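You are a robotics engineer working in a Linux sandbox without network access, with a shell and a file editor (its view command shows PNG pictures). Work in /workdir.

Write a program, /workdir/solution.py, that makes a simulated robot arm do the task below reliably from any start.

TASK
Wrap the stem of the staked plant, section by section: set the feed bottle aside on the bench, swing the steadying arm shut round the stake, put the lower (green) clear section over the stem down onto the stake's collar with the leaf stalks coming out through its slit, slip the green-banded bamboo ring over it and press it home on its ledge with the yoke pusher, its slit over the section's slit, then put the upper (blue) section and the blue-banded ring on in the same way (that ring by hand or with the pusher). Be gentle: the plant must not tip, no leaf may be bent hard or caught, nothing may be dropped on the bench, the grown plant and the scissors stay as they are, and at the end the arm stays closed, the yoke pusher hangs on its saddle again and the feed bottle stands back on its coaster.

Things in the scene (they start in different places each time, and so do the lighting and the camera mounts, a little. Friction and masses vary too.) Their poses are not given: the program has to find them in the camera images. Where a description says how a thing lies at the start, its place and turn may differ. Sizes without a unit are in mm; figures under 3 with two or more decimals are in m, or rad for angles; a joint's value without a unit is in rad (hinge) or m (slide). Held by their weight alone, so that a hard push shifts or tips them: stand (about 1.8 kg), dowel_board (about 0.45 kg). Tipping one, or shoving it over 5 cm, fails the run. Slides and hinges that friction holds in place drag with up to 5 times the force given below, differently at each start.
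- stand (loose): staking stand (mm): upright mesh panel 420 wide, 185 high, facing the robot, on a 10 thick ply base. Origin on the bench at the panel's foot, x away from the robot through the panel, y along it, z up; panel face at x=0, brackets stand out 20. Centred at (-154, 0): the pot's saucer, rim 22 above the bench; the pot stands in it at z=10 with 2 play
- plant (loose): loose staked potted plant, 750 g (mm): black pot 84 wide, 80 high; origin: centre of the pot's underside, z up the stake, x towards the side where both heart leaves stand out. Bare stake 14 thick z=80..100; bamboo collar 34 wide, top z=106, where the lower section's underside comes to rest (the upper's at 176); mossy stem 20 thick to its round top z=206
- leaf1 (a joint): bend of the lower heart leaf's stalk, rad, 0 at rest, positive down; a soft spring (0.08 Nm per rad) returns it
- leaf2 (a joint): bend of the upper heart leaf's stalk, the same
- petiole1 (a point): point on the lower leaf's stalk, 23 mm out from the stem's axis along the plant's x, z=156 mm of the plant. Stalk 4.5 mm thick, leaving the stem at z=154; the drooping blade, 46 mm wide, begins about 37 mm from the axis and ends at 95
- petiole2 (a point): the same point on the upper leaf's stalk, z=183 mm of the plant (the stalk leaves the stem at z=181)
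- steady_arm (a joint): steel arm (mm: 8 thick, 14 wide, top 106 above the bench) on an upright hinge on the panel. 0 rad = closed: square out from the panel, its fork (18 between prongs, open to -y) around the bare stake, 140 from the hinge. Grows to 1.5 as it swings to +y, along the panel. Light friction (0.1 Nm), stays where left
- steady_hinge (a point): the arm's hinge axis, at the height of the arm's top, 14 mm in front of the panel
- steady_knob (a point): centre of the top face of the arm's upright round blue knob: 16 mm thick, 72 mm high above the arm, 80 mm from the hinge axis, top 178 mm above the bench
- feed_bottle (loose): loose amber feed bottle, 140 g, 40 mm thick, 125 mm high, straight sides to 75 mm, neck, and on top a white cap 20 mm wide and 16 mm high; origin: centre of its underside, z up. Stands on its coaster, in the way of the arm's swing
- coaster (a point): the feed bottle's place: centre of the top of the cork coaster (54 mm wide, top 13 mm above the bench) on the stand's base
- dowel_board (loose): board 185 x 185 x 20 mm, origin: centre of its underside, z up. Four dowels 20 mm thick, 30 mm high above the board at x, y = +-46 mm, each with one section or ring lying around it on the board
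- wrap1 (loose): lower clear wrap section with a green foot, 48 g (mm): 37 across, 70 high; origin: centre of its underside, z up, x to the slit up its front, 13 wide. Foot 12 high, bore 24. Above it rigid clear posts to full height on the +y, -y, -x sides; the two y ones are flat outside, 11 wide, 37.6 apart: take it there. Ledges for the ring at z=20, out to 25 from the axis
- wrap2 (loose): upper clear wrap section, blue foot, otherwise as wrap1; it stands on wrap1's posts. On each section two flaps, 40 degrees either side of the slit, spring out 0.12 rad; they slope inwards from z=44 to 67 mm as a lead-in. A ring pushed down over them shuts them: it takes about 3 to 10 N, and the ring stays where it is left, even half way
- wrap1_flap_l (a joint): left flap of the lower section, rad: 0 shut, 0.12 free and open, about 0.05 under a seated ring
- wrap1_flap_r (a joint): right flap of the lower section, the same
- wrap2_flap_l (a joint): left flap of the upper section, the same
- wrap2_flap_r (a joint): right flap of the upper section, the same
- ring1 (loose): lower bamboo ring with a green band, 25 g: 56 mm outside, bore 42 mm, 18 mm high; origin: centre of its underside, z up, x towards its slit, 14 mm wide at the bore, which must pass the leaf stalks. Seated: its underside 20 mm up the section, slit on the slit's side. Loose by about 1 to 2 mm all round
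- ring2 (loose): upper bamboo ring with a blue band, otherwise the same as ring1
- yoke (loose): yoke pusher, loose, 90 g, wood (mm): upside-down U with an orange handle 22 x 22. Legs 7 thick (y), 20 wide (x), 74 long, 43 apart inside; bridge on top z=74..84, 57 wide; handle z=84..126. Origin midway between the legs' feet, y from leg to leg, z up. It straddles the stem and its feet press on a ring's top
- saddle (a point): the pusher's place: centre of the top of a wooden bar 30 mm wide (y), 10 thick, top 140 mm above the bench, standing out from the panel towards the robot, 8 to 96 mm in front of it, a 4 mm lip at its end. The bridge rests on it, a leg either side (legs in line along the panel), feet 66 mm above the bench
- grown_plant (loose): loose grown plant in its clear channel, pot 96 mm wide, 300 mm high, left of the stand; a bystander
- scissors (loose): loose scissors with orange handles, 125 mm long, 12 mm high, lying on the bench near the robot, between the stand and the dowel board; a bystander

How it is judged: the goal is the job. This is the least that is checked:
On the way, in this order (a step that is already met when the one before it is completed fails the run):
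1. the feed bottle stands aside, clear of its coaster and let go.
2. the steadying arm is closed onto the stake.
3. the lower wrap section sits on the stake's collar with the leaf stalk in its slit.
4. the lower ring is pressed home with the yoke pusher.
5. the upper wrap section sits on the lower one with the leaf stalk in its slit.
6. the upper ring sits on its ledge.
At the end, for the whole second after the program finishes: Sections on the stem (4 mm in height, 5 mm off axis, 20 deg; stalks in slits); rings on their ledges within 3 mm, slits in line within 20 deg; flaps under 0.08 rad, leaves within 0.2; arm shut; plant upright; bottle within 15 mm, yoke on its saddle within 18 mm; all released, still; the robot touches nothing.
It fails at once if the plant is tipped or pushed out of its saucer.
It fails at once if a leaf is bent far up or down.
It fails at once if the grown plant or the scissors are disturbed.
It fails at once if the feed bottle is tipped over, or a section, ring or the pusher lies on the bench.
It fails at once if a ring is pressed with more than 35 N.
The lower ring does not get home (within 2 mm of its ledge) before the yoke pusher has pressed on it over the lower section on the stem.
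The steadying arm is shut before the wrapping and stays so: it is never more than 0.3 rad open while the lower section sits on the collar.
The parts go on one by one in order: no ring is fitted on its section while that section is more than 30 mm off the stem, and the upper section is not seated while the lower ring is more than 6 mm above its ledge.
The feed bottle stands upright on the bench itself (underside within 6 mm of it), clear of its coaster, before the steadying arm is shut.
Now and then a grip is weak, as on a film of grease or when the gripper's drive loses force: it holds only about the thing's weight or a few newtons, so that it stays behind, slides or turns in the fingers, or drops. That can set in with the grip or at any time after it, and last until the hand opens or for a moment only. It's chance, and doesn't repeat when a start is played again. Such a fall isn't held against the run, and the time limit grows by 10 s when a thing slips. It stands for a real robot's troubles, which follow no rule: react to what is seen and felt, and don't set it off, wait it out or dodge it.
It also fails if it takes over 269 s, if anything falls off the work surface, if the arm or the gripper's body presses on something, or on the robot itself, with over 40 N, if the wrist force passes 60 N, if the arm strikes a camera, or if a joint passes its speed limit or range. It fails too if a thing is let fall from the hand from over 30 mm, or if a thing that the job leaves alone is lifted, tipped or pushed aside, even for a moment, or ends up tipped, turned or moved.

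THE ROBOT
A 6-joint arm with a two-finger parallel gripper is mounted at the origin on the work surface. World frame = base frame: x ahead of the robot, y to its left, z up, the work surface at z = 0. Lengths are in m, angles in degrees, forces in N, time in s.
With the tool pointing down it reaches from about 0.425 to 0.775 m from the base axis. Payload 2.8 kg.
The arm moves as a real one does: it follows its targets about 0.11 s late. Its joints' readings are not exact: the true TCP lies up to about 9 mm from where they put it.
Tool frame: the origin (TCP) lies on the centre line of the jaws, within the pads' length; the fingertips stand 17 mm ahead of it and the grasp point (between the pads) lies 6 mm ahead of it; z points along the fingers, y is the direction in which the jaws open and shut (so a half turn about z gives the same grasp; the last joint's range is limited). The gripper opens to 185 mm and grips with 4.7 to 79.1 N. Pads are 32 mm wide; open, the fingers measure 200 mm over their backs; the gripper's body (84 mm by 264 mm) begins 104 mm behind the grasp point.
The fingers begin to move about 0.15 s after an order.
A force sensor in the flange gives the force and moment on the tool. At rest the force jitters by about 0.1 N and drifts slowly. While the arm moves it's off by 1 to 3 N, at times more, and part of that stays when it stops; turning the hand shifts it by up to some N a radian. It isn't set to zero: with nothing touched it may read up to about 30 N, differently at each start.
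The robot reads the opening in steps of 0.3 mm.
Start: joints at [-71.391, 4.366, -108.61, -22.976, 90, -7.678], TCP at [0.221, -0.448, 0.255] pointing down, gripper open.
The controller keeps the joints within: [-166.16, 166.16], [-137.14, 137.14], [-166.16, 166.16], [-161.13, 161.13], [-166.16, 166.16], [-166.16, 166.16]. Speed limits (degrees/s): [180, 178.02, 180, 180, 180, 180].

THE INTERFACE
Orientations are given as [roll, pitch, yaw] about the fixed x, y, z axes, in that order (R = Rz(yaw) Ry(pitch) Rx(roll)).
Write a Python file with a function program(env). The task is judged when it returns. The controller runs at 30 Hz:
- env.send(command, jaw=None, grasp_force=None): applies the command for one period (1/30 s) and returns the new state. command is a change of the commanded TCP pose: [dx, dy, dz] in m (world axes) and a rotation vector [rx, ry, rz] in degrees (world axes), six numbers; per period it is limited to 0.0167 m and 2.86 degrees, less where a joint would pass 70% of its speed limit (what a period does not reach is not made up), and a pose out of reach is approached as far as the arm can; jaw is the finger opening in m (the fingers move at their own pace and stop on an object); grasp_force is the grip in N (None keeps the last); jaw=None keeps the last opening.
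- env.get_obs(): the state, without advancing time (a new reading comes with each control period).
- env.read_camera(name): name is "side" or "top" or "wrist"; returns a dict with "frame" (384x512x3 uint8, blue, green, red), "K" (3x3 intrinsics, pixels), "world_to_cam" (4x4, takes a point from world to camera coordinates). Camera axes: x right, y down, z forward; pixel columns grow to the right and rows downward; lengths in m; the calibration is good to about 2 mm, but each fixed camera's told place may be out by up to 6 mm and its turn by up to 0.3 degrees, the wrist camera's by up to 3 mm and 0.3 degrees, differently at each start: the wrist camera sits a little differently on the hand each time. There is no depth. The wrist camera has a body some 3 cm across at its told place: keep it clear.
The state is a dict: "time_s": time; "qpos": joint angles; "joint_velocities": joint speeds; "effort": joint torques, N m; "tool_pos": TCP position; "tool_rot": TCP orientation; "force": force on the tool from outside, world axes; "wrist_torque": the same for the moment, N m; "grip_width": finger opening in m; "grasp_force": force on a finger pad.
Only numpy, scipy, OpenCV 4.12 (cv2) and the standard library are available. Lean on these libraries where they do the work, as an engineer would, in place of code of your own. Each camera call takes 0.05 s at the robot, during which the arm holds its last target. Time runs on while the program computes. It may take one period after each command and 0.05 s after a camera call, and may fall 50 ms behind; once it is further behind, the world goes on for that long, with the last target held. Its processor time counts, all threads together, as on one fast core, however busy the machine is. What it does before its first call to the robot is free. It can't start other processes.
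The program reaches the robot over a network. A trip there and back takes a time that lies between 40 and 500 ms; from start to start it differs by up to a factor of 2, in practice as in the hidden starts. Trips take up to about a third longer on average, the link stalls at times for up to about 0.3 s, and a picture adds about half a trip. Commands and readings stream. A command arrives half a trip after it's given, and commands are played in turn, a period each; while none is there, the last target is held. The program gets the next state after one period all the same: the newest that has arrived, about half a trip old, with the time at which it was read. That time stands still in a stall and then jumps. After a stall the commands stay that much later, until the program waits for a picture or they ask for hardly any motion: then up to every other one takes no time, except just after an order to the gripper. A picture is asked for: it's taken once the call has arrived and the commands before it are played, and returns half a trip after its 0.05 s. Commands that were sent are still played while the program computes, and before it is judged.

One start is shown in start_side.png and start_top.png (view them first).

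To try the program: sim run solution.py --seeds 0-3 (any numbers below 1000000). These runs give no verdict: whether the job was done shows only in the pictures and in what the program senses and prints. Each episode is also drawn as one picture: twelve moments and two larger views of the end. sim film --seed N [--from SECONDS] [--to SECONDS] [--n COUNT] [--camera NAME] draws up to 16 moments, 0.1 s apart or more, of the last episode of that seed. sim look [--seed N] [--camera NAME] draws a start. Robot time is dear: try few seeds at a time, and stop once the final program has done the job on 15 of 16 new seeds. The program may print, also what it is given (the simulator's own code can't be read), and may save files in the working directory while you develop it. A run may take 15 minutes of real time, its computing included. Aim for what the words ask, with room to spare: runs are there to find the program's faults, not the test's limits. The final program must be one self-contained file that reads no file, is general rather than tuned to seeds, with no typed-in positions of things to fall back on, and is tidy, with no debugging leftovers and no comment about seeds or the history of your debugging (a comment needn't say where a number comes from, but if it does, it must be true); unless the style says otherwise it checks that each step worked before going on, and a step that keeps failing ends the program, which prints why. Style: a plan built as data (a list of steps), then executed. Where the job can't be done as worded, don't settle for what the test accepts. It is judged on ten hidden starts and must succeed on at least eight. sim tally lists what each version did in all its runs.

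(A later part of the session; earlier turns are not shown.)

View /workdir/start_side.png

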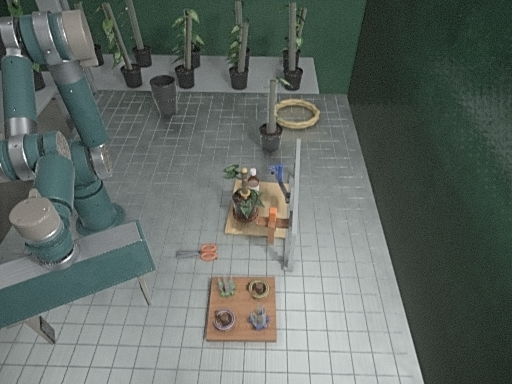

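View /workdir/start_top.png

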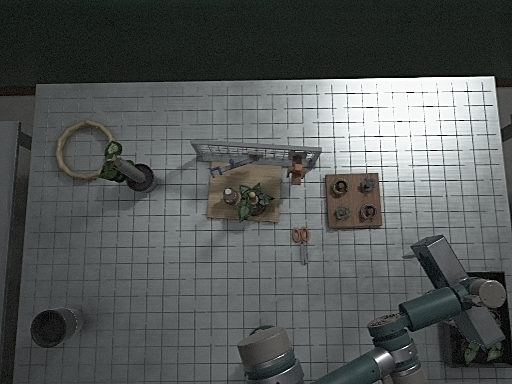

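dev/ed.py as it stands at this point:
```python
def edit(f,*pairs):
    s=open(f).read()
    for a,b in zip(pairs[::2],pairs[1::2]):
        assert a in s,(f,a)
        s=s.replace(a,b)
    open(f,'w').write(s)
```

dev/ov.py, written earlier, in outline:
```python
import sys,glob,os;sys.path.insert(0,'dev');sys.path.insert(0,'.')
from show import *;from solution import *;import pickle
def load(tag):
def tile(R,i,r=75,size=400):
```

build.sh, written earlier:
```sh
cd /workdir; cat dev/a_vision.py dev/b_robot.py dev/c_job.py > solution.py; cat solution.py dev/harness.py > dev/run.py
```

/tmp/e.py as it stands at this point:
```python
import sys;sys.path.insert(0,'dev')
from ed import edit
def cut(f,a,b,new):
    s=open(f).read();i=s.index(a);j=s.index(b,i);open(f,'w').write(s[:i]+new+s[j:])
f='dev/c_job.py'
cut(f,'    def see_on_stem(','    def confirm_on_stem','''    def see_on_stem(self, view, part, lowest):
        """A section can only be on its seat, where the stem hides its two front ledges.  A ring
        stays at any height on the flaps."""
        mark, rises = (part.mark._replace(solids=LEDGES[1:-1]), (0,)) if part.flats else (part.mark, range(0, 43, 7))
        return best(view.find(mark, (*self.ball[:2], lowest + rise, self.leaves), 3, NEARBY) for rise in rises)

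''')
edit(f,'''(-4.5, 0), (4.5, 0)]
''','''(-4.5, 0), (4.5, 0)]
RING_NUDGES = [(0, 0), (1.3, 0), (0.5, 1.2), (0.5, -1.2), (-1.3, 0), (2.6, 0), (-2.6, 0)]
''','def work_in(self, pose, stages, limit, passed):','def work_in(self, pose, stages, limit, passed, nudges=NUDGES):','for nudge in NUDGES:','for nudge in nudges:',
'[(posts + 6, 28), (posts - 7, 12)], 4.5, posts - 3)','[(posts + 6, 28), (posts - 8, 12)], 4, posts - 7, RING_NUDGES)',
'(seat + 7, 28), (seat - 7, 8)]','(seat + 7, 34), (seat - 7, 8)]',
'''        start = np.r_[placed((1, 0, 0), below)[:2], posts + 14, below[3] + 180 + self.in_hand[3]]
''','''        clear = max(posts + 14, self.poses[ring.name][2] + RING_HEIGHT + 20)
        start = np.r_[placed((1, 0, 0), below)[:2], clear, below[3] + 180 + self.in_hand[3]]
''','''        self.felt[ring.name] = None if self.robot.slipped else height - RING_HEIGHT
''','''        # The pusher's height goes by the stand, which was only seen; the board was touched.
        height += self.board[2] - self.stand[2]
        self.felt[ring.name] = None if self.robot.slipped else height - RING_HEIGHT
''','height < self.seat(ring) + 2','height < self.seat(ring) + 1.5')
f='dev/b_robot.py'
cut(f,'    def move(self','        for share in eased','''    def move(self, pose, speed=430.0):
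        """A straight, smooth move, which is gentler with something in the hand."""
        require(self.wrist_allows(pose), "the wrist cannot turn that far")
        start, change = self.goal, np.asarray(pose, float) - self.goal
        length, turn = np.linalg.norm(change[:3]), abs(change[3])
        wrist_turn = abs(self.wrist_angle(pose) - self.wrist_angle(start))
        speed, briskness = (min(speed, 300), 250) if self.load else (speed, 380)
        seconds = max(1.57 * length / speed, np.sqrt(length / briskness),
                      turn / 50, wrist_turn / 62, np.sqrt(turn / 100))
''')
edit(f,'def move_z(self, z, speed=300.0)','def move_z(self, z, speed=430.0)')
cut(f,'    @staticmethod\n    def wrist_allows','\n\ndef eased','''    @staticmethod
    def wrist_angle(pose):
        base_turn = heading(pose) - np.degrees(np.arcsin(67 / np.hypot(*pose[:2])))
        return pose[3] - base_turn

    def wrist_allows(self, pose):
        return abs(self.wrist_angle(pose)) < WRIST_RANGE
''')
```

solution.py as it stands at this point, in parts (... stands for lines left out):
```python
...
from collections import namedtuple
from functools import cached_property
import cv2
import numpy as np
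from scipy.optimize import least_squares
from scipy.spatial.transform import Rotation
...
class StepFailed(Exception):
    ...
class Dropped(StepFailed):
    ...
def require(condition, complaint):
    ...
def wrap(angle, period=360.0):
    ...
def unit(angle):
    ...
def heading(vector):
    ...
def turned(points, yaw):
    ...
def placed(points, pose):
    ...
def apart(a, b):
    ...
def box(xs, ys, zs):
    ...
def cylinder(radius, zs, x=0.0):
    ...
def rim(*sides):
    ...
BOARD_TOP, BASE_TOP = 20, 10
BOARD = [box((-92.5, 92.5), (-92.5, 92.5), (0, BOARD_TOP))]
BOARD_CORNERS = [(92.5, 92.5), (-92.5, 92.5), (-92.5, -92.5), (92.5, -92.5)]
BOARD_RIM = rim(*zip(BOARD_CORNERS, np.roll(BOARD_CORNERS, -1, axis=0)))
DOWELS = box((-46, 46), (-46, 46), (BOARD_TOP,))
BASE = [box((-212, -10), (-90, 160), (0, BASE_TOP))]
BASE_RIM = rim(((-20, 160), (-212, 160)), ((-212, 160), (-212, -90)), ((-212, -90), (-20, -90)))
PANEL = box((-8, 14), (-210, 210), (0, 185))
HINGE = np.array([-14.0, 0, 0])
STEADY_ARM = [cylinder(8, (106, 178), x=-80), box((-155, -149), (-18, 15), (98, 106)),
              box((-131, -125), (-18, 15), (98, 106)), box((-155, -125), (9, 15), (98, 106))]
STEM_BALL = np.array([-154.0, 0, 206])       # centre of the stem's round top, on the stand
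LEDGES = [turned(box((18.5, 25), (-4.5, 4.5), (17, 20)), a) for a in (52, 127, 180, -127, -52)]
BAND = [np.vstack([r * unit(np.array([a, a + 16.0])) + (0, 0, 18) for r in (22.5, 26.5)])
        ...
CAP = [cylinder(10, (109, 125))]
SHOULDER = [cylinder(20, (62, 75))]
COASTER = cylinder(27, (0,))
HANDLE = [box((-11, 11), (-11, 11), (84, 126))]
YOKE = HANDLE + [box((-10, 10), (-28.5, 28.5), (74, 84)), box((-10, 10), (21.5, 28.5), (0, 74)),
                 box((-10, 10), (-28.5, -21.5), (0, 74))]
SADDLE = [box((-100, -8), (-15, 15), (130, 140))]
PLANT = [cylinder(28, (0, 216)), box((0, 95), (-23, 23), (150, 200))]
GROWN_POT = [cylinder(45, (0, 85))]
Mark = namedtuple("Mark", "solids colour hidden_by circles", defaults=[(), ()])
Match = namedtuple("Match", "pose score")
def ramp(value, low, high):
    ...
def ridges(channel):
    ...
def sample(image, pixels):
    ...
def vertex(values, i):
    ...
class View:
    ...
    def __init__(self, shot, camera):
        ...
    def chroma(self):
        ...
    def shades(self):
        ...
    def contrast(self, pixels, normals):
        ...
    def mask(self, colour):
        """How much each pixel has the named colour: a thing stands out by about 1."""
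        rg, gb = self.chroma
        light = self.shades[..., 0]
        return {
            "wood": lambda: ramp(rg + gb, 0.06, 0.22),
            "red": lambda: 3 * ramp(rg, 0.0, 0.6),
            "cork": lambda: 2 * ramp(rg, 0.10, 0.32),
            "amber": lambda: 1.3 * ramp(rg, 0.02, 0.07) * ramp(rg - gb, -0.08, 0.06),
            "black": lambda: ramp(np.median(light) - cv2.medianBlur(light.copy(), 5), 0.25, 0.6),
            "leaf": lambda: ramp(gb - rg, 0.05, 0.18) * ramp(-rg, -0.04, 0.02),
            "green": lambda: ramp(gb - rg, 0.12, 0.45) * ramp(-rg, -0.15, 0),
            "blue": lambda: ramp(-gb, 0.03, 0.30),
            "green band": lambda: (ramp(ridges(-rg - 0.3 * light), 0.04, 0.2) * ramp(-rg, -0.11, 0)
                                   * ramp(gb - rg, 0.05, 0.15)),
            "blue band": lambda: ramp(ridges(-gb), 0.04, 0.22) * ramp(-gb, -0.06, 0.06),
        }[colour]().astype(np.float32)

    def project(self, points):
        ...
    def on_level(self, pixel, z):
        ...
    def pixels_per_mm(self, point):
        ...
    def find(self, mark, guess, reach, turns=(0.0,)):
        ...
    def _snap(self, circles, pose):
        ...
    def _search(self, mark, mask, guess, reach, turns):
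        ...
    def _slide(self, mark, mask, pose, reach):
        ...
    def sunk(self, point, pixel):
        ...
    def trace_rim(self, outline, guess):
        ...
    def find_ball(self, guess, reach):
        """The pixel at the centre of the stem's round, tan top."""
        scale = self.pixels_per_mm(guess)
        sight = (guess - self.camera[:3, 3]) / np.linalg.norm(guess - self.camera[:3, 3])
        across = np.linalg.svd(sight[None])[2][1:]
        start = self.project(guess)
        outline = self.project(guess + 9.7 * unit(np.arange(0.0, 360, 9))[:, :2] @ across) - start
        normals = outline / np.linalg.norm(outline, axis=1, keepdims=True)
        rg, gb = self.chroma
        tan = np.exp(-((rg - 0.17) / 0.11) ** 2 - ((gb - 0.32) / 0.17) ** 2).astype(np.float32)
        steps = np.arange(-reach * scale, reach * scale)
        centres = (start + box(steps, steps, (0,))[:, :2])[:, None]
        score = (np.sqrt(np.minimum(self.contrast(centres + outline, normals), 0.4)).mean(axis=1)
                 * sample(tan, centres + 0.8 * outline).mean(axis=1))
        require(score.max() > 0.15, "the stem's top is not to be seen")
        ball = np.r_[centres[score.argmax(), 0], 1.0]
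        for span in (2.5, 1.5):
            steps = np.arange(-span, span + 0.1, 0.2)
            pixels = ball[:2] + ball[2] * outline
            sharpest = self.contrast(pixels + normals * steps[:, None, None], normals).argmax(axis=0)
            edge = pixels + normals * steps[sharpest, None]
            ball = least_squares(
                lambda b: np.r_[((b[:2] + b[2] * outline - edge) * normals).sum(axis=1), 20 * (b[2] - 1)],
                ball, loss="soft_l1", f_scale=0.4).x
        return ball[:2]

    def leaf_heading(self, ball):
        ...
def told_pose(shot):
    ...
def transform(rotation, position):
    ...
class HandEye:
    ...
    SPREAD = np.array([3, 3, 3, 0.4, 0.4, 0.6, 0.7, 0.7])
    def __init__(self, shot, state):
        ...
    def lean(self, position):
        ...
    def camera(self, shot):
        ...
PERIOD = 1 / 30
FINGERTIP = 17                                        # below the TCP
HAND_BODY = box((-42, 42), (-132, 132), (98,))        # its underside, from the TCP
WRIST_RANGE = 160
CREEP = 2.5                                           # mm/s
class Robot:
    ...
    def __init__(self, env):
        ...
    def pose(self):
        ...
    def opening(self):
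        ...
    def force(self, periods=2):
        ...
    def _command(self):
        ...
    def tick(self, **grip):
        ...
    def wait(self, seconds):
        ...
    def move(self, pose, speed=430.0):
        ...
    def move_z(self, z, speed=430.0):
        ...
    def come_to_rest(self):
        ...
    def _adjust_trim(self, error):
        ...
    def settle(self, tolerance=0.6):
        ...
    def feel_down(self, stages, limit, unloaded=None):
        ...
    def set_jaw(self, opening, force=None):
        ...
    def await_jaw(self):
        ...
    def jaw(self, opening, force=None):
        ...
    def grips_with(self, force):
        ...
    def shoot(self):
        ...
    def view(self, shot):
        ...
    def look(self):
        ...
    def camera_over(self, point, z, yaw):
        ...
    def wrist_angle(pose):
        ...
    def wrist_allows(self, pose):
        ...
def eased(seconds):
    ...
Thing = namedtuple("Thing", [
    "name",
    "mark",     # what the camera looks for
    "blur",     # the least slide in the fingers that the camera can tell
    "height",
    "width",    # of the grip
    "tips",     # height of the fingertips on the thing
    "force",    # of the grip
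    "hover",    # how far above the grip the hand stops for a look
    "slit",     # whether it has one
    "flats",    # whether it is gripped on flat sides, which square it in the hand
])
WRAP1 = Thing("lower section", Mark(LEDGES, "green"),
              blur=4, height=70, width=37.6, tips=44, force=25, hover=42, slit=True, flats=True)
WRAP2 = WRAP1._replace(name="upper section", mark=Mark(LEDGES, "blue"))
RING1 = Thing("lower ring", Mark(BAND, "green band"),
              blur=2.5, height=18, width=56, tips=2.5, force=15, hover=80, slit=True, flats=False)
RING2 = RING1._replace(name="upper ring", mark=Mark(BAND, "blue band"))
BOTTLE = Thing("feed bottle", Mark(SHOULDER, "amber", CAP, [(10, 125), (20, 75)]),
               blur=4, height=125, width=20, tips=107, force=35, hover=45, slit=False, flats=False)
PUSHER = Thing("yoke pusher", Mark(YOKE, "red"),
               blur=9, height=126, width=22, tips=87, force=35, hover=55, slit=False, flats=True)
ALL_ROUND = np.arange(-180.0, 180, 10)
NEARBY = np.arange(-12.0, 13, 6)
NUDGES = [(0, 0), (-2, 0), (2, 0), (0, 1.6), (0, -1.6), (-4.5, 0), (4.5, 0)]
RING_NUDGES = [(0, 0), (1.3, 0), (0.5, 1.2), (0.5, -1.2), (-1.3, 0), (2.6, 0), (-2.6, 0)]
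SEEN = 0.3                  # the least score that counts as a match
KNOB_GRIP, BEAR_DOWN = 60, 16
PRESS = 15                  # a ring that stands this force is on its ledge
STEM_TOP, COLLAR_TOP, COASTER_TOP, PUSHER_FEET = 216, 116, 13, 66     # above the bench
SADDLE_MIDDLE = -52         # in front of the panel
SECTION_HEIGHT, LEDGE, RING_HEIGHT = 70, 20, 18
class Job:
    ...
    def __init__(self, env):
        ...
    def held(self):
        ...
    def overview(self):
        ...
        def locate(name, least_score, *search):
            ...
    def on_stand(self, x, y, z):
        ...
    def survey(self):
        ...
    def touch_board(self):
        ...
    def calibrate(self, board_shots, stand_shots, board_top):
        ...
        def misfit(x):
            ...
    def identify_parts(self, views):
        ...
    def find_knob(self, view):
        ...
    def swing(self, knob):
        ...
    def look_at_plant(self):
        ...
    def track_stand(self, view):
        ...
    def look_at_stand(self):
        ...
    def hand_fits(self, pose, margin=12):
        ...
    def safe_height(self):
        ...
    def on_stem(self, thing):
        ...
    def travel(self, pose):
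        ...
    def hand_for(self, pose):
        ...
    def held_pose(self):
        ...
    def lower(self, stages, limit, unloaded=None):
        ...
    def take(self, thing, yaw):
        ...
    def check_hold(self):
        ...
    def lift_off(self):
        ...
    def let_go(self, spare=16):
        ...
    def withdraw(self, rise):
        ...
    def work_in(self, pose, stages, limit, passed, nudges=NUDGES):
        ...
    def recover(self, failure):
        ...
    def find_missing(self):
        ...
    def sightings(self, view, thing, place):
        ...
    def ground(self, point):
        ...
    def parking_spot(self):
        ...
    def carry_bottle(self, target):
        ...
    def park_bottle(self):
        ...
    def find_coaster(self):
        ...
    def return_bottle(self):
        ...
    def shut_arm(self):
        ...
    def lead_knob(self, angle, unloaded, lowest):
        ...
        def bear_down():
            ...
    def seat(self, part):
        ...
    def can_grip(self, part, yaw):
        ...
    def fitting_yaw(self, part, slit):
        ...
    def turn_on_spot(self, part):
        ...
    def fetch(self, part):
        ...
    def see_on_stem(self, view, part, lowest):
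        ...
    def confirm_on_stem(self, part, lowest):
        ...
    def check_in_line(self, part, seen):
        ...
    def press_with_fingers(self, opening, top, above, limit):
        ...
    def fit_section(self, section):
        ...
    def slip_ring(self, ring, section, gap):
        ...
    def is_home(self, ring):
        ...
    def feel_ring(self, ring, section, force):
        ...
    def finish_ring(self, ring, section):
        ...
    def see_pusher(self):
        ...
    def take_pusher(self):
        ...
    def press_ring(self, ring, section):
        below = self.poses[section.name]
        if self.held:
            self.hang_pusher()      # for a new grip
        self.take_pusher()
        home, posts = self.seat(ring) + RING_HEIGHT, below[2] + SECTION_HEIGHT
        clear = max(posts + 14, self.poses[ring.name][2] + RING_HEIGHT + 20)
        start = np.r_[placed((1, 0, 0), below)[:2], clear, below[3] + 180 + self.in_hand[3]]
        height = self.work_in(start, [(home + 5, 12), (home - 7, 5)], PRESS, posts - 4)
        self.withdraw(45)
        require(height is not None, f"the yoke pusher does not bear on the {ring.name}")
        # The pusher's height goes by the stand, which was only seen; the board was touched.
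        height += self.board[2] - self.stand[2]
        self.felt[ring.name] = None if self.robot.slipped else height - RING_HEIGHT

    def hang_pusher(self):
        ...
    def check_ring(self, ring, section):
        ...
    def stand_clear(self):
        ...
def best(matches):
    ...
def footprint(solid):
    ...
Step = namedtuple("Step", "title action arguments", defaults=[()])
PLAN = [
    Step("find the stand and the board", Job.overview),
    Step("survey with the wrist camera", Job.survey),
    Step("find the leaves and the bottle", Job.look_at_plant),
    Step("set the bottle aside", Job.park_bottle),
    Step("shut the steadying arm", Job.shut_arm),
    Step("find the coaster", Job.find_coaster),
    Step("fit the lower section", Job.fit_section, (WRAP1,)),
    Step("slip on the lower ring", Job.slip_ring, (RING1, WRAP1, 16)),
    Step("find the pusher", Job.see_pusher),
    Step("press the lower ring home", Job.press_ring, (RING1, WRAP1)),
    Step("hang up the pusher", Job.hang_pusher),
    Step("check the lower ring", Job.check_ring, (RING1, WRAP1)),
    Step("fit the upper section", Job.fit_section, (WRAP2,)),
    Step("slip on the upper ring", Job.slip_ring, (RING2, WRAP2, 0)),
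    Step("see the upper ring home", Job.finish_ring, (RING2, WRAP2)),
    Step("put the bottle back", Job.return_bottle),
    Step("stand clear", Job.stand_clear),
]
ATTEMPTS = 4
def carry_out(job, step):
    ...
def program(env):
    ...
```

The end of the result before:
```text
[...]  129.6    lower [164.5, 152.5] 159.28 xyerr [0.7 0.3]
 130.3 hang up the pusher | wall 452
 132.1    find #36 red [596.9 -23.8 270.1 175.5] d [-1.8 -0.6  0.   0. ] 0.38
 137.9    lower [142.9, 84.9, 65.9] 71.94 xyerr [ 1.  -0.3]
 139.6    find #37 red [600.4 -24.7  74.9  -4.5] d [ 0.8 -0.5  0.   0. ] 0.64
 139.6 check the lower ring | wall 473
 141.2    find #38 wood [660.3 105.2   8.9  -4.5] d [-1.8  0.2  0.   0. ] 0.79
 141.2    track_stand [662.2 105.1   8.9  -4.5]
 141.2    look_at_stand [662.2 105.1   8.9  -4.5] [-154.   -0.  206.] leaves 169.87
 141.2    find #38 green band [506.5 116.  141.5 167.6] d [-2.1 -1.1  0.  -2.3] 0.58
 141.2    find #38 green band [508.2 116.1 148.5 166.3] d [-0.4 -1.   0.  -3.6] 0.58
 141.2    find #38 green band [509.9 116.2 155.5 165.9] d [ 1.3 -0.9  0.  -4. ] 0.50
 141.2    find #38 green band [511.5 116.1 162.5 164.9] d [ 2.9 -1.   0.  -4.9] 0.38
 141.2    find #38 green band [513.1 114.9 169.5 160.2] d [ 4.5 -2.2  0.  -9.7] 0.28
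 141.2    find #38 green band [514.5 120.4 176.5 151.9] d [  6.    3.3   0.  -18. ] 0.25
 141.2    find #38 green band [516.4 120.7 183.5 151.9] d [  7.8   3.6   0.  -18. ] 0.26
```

```bash
cd /workdir && cat > /tmp/e.py <<'E'
import sys;sys.path.insert(0,'dev')
from ed import edit
edit('dev/c_job.py','''      # for a new grip
        self.take_pusher()
''','''      # for a new grip
        from_saddle = not self.on_stem(PUSHER)
        self.take_pusher()
''','''        # The pusher's height goes by the stand, which was only seen; the board was touched.
        height += self.board[2] - self.stand[2]
        self.felt[ring.name] = None if self.robot.slipped else height - RING_HEIGHT
''','''        # The pusher's height goes by the stand's, which was only seen; the board's was felt.
        height += self.board[2] - self.stand[2]
        self.felt[ring.name] = height - RING_HEIGHT if from_saddle and not self.robot.slipped else None
''')
E
python3 /tmp/e.py; sh dev/build.sh; python3 -m pyflakes solution.py; md5sum solution.py; time sim run solution.py --seeds 300-302
```

```text
f25cb78c26c743ae62930c92c81b83b2  solution.py
seed 300: ran (171.69 s, 0.88 s of it while the program computed)
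  peaks (forces smoothed over 0.04 s; joint_speed as a share of its limit): {'wrist_N': 28.64, 'joint_speed': 0.54}
  printed:
    The stem is wrapped.
seed 301: ran (80.58 s)
  peaks (forces smoothed over 0.04 s; joint_speed as a share of its limit): {'wrist_N': 21.75, 'joint_speed': 0.42}
  printed:
    Attempt 1 to survey with the wrist camera: the stem's top is not to be seen.
    Attempt 2 to survey with the wrist camera: the stem's top is not to be seen.
    Attempt 3 to survey with the wrist camera: the stem's top is not to be seen.
    Attempt 4 to survey with the wrist camera: the stem's top is not to be seen.
    Stopped: could not survey with the wrist camera.
seed 302: ran (82.73 s)
  peaks (forces smoothed over 0.04 s; joint_speed as a share of its limit): {'wrist_N': 27.36, 'joint_speed': 0.42}
  printed:
    Attempt 1 to survey with the wrist camera: the stem's top is not to be seen.
    Attempt 2 to survey with the wrist camera: the stem's top is not to be seen.
    Attempt 3 to survey with the wrist camera: the stem's top is not to be seen.
    Attempt 4 to survey with the wrist camera: the stem's top is not to be seen.
    Stopped: could not survey with the wrist camera.
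seed 300 drawn, picture: /workdir/pics/film_42_300.png
seed 301 drawn, picture: /workdir/pics/film_42_301.png
seed 302 drawn, picture: /workdir/pics/film_42_302.png
3 run

real	10m17.051s
user	0m0.046s
sys	0m0.025s
```

```bash
cd /workdir && (cat dev/run.py; echo "ATTEMPTS=1
del PLAN[3:]") > dev/run_short.py; sim run dev/run_short.py --seeds 301,302; python3 - <<'E'
import sys;sys.path.insert(0,'dev')
from ov import *
ims=[]
for f in sorted(glob.glob('data/run_*.pkl'),key=os.path.getmtime)[-2:]:
    R=pickle.load(open(f,'rb'));print(f,*R['log'],sep='\n');ims+=[R['shots'][i]['frame'] for i in (5,6,7,8)]
grid(ims,4)
E
```

View /workdir/dev/m.png

```text
seed 301: ran (21.22 s)
  peaks (forces smoothed over 0.04 s; joint_speed as a share of its limit): {'wrist_N': 14.45, 'joint_speed': 0.42}
  printed:
    Attempt 1 to survey with the wrist camera: the stem's top is not to be seen.
    Stopped: could not survey with the wrist camera.
    tag 235117_855 t 19.625 wall 43 cam 8
seed 302: ran (21.47 s, 0.05 s of it while the program computed)
  peaks (forces smoothed over 0.04 s; joint_speed as a share of its limit): {'wrist_N': 13.84, 'joint_speed': 0.42}
  printed:
    Attempt 1 to survey with the wrist camera: the stem's top is not to be seen.
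    Stopped: could not survey with the wrist camera.
    tag 235126_242 t 19.8583 wall 48 cam 9
seed 301 drawn, picture: /workdir/pics/film_44_301.png
seed 302 drawn, picture: /workdir/pics/film_44_302.png
2 run
data/run_235117_855.pkl
   0.1 find the stand and the board | wall 0
   0.3    find #1 wood [646.9  26.4   0.    6.3] d [88.  35.5  0.   6.3] 0.82
   0.3    find #1 wood [ 502.9 -305.     0.    -7.6] d [-42.2 112.5   0.  -13.9] 1.03
   0.3    find #1 red [ 611.2 -111.1   66.     6.3] d [-0.6 17.3  0.   0. ] 0.70
   0.3    find #1 black [637.8 459.    0.    6.3] d [136.4  26.2   0.    0. ] 0.41
   0.3 survey with the wrist camera | wall 1
  18.3 FAILED the stem's top is not to be seen
data/run_235126_242.pkl
   0.1 find the stand and the board | wall 0
   0.2    find #1 wood [669.3  38.4   0.    0.8] d [130.6  31.    0.    0.8] 0.86
   0.2    find #1 wood [ 464.4 -325.9    0.    11.7] d [-60.6  67.7   0.   10.9] 1.04
   0.2    find #1 red [610.8 -95.4  66.    0.8] d [-8.4 16.8  0.   0. ] 0.74
   0.3    find #1 black [625.8 446.    0.    0.8] d [ 62.1 -11.1   0.    0. ] 0.43
   0.3 survey with the wrist camera | wall 1
  18.5 FAILED the stem's top is not to be seen
```

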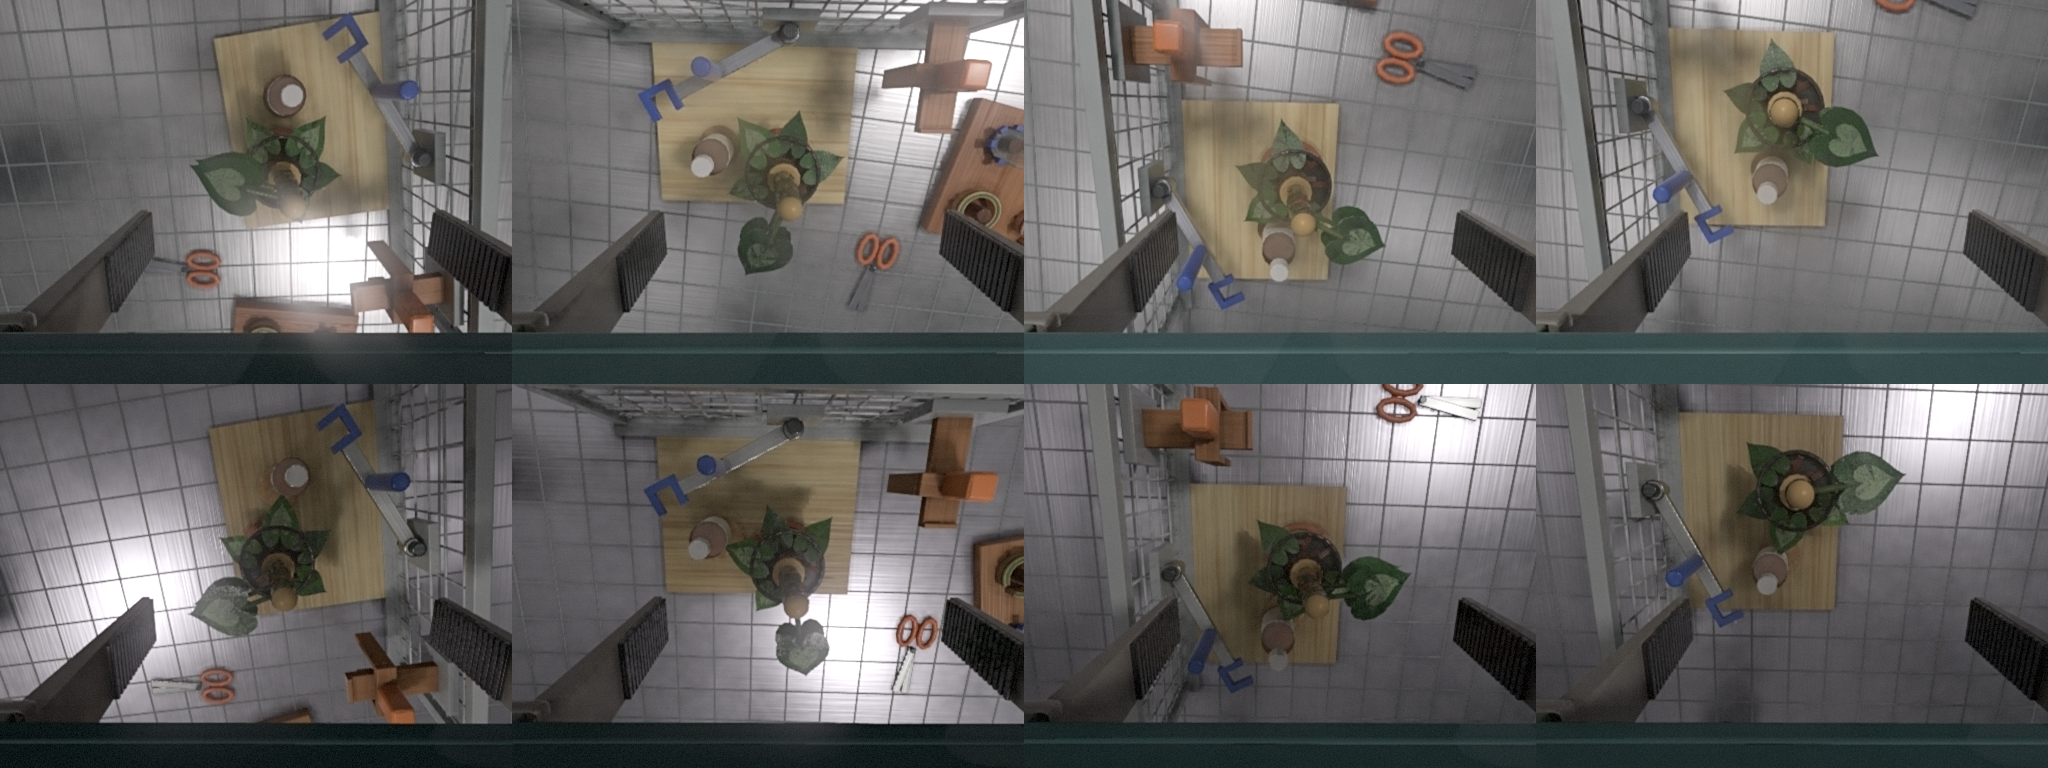

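```bash
cd /workdir && cat dev/t10.py; cat > dev/t17.py <<'E'
from ov import *
seen=set();D=[]
for f in sorted(glob.glob('data/run_*.pkl'),key=os.path.getmtime)[::-1]:
    k=f.split('_')[-1]
    if k in seen: continue
    seen.add(k);R=pickle.load(open(f,'rb'))
    z=min(x[0]['tool_pos'][2] for x in R['ticks'] if x[0]['time_s']<R['shots'][5]['t'])*1e3-17+.5
    D.append((f[-14:-4],R['shots'][:9],R['ticks'][0][0],z))
pickle.dump(D,open('data/surveys.pk','wb'));print(len(D))
for n,S,st,z in D:
    j=Job.__new__(Job);j.poses={};j.env=type('E',(),{'read_camera':lambda s,n:S[1]})();j.overview();eye=HandEye(S[0],st);out=[]
    for s in S[5:8]:
        v=View(s,eye.camera(s))
        try: base=v.trace_rim(BASE_RIM,(*j.stand[:2],z-10,j.stand[3]))[0]
        except StepFailed: out.append('rim');continue
        b=placed(STEM_BALL-(0,0,10),base)
        try: p=v.find_ball(b,6);ok=''
        except StepFailed: p=v.project(b);ok='FAIL'
        u,w=p.astype(int);c=[float(np.median(c[w-5:w+6,u-5:u+6])) for c in v.chroma]
        u,w=v.project(placed((-60,-50,0),base)).astype(int);d=[float(np.median(c[w-5:w+6,u-5:u+6])) for c in v.chroma]
        out.append('%3.0f %.2f (%3.0f %.2f)%s'%(heading(c[::-1]),np.hypot(*c),heading(d[::-1]),np.hypot(*d),ok))
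    print(n,*out,sep=' | ')
E
python3 dev/t17.py
```

```text
import sys;sys.path.insert(0,'dev')
from ov import *;import solution
np.set_printoptions(precision=2)
def cal(t,verbose):
    R=load(t)
    class Env:
        def read_camera(s,n): return R['shots'][n=='top']
        def get_obs(s): return R['ticks'][0][0]
    j=Job(Env());j.overview();top=min(k[0]['tool_pos'][2] for k in R['ticks'] if k[0]['time_s']<15)*1e3-17
    ls=solution.least_squares
    def L(f,x,**k):
        r=ls(f,x,**k)
        if len(x)>10: print(t,r.nfev,round(r.cost,1),r.x[:8],r.fun[-6:])
        elif verbose and len(x)==4 and k['f_scale']<.5: print(r.x,np.mean(abs(r.fun)<1))
        return r
    solution.least_squares=L
    try: j.calibrate(R['shots'][2:5],R['shots'][5:9],top)
    except StepFailed as e: print(e)
    solution.least_squares=ls;return R
R=cal('223838',1);cal('223691',1);R2=cal('224509',0)
grid([R['shots'][i]['frame'] for i in range(2,8)],3)
23
235126_242 |  24 0.38 ( 15 0.28) |  34 0.18 ( 16 0.27)FAIL |  24 0.42 ( 16 0.28)
235117_855 |  37 0.12 ( 24 0.19)FAIL |  26 0.33 ( 23 0.24) |  25 0.35 ( 22 0.24)
234432_547 |  24 0.40 ( 23 0.25) |  25 0.40 ( 24 0.24) |  24 0.41 ( 23 0.25)
232982_600 |  24 0.38 ( 22 0.26) |  25 0.34 ( 23 0.26) |  24 0.40 ( 23 0.26)
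232846_194 |  24 0.38 ( 23 0.23) |  24 0.41 ( 22 0.25) |  25 0.40 ( 23 0.24)
232826_658 |  27 0.39 ( 33 0.28) |  26 0.39 ( 34 0.27) |  27 0.37 ( 34 0.27)
231759_228 |  27 0.31 ( 24 0.25) |  26 0.34 ( 24 0.25) |  25 0.37 ( 24 0.26)
231733_168 |  28 0.39 ( 32 0.30) |  29 0.36 ( 33 0.29) |  28 0.38 ( 32 0.29)
231717_165 |  29 0.35 ( 28 0.22) |  30 0.35 ( 28 0.21) |  29 0.35 ( 28 0.21)
231667_386 |  25 0.40 ( 25 0.30) |  26 0.37 ( 25 0.29) |  25 0.40 ( 25 0.30)
224509_579 |  29 0.36 ( 28 0.24) |  30 0.36 ( 29 0.25) |  29 0.37 ( 29 0.25)
223891_992 |  27 0.41 ( 36 0.25) |  28 0.40 ( 37 0.25) |  28 0.38 ( 36 0.26)
223838_989 |  25 0.38 ( 26 0.24) |  25 0.39 ( 26 0.23) |  25 0.36 ( 26 0.23)
223691_277 |  24 0.33 ( 27 0.19) |  24 0.35 ( 26 0.22) |  23 0.36 ( 26 0.22)
222670_231 |  30 0.37 ( 31 0.27) |  30 0.36 ( 31 0.27) |  30 0.40 ( 31 0.28)
222658_454 |  30 0.37 ( 32 0.25) |  29 0.41 ( 31 0.26) |  30 0.42 ( 32 0.25)
222472_326 |  24 0.40 ( 32 0.26) |  25 0.40 ( 33 0.25) |  25 0.40 ( 33 0.26)
222156_581 |  28 0.37 ( 30 0.26) |  28 0.36 ( 30 0.25) |  28 0.38 ( 30 0.25)
n_222154_4 |  32 0.36 ( 25 0.25) |  32 0.36 ( 26 0.25) |  31 0.38 ( 26 0.25)
222147_163 |  30 0.36 ( 41 0.24) |  29 0.37 ( 42 0.24) |  31 0.37 ( 42 0.24)
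221282_172 |  26 0.35 ( 29 0.25) |  26 0.39 ( 28 0.26) |  25 0.40 ( 28 0.26)
_221268_77 |  29 0.38 ( 37 0.28) |  30 0.40 ( 37 0.28) |  30 0.40 ( 38 0.27)
220627_561 |  28 0.37 ( 28 0.26) |  27 0.39 ( 28 0.26) |  28 0.38 ( 28 0.26)
```

```bash
cd /workdir && cp solution.py dev/old_solution.py && cat > /tmp/e.py <<'E'
import sys;sys.path.insert(0,'dev')
from ed import edit
edit('dev/a_vision.py','''        rg, gb = self.chroma
        tan = np.exp(-((rg - 0.17) / 0.11) ** 2 - ((gb - 0.32) / 0.17) ** 2).astype(np.float32)
''','','sample(tan, centres','sample(self.mask("tan"), centres','score.max() > 0.15','score.max() > 0.04',
'''            "amber": lambda''','''            "tan": lambda: ramp(np.minimum(2 * rg, gb), 0, 0.3),
            "amber": lambda''')
E
python3 /tmp/e.py; sh dev/build.sh; cat > dev/t18.py <<'E'
from ov import *
import old_solution as O,solution
np.set_printoptions(precision=2);out=[]
ls=solution.least_squares;last={}
def L(f,x,**k):
    r=ls(f,x,**k)
    if len(x)>10: last['r']=r.fun[-6:]
    return r
solution.least_squares=L
for n,S,st,z in pickle.load(open('data/surveys.pk','rb')):
    class Env:
        def read_camera(s,n): return S[n=='top']
        def get_obs(s): return st
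    j=Job(Env());j.overview();j.calibrate(S[2:5],S[5:9],z);V=[j.robot.view(s) for s in S[5:9]]
    d=[];lv=[]
    for s,v in zip(S[5:8],V):
        try: d.append(np.linalg.norm(O.View(s,v.camera).find_ball(j.ball,6)-v.find_ball(j.ball,6)))
        except O.StepFailed: d.append(np.nan)
    for v in V:
        try: lv.append(v.leaf_heading(j.ball))
        except StepFailed: lv.append(np.nan)
    B=[v.find(BOTTLE.mark,j.on_stand(-125,80,13),35) for v in V]
    print(n,'ball',np.array(d),'res %.1f'%abs(last['r']).max(),'leaf %.1f'%lv[3],np.round(np.array(lv[:3])-lv[3],1),'bottle',np.array([b.score for b in B]),np.round([apart(b.pose,B[3].pose) for b in B[:3]],1))
    out.append((n,S,[j.robot.eye.camera(s) for s in S],j.board,j.stand,j.ball,lv[3],B[3].pose))
pickle.dump(out,open('data/cal.pk','wb'))
E
python3 dev/t18.py
```

```text
235126_242 ball [ 0. nan  0.] res 0.1 leaf 191.6 [-107.6 -163.9    3.2] bottle [0.57 0.57 0.51 0.5 ] [1.4 1.3 7. ]
235117_855 ball [ nan 0.05 0.  ] res 0.3 leaf 162.3 [-3.5 -0.9 -0.6] bottle [0.79 0.54 0.46 0.38] [1.3 1.8 0.7]
234432_547 ball [0. 0. 0.] res 0.2 leaf 167.9 [-3.1  0.7  2.8] bottle [0.72 0.65 0.63 0.67] [1.4 1.6 0.5]
232982_600 ball [0.06 0.   0.  ] res 0.1 leaf 173.2 [-4.1 -1.1  1.3] bottle [0.65 0.62 0.61 0.69] [2.2 1.9 5.1]
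232846_194 ball [0.   0.09 0.  ] res 0.9 leaf 199.3 [-1.9 -0.   3.2] bottle [0.85 0.72 0.73 0.71] [1.1 0.7 0.7]
232826_658 ball [0.52 0.   0.  ] res 0.2 leaf 183.3 [-2.7 -0.   1.7] bottle [0.9  0.84 0.75 0.84] [1.9 1.4 4.9]
231759_228 ball [0. 0. 0.] res 0.2 leaf 170.2 [-4.4 -0.1  1.5] bottle [0.6  0.63 0.54 0.62] [1.4 1.4 0.5]
231733_168 ball [0. 0. 0.] res 0.2 leaf 193.8 [-4.4 -0.   1. ] bottle [0.63 0.53 0.58 0.59] [1.1 1.  0.4]
231717_165 ball [0. 0. 0.] res 0.2 leaf 205.4 [-2.5 -1.2  3.7] bottle [0.82 0.66 0.67 0.74] [2.2 1.9 4.8]
231667_386 ball [0. 0. 0.] res 0.1 leaf 195.3 [-2.9 -0.5  3.7] bottle [0.59 0.52 0.51 0.53] [1.6 1.4 1.2]
224509_579 ball [0. 0. 0.] res 0.1 leaf 182.4 [-4.2 -0.7  0.5] bottle [0.83 0.68 0.65 0.73] [0.8 1.9 0.6]
223891_992 ball [0.   0.03 0.  ] res 0.2 leaf 180.3 [-3.4  0.4  1. ] bottle [0.81 0.77 0.71 0.78] [1.3 2.1 5.2]
223838_989 ball [0.73 0.   0.  ] res 0.8 leaf 174.1 [-3.9 -0.2  1.6] bottle [0.93 0.91 0.85 0.91] [1.4 1.5 1.4]
223691_277 ball [0.14 0.   0.  ] res 0.1 leaf 165.7 [-3.8 -0.6  0.5] bottle [0.65 0.65 0.57 0.63] [1.1 1.9 1.2]
222670_231 ball [0. 0. 0.] res 0.2 leaf 202.8 [-2.5 -0.3  3.5] bottle [0.78 0.61 0.63 0.67] [0.5 1.7 0.8]
222658_454 ball [0. 0. 0.] res 0.3 leaf 183.8 [-3.9 -0.1  1.8] bottle [0.7  0.69 0.65 0.69] [0.9 0.9 0.5]
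222472_326 ball [0.03 0.   0.  ] res 0.5 leaf 163.5 [  -3.3 -138.6   -0.4] bottle [0.81 0.66 0.65 0.71] [1.2 1.3 0.3]
222156_581 ball [0. 0. 0.] res 0.3 leaf 164.0 [-3.2  0.2  0.1] bottle [0.8  0.64 0.65 0.63] [0.4 0.9 0.6]
n_222154_4 ball [0. 0. 0.] res 0.1 leaf 182.0 [-4.6 -0.3 -0.4] bottle [0.75 0.67 0.68 0.67] [1.3 0.9 0.4]
222147_163 ball [0. 0. 0.] res 0.4 leaf 151.9 [-4.1 -0.4 -0.6] bottle [0.7  0.53 0.41 0.52] [0.5 0.8 0.5]
221282_172 ball [0. 0. 0.] res 0.2 leaf 184.8 [-3.4 -0.1  2.8] bottle [0.74 0.68 0.59 0.68] [0.9 0.9 1.2]
_221268_77 ball [0. 0. 0.] res 1.4 leaf 153.8 [-3.5 -0.2 -0.5] bottle [0.74 0.65 0.55 0.62] [1.  1.2 0.6]
220627_561 ball [0. 0. 0.] res 0.2 leaf 151.9 [-4.  -0.   0.3] bottle [0.88 0.72 0.65 0.68] [1.3 2.1 0.6]
```

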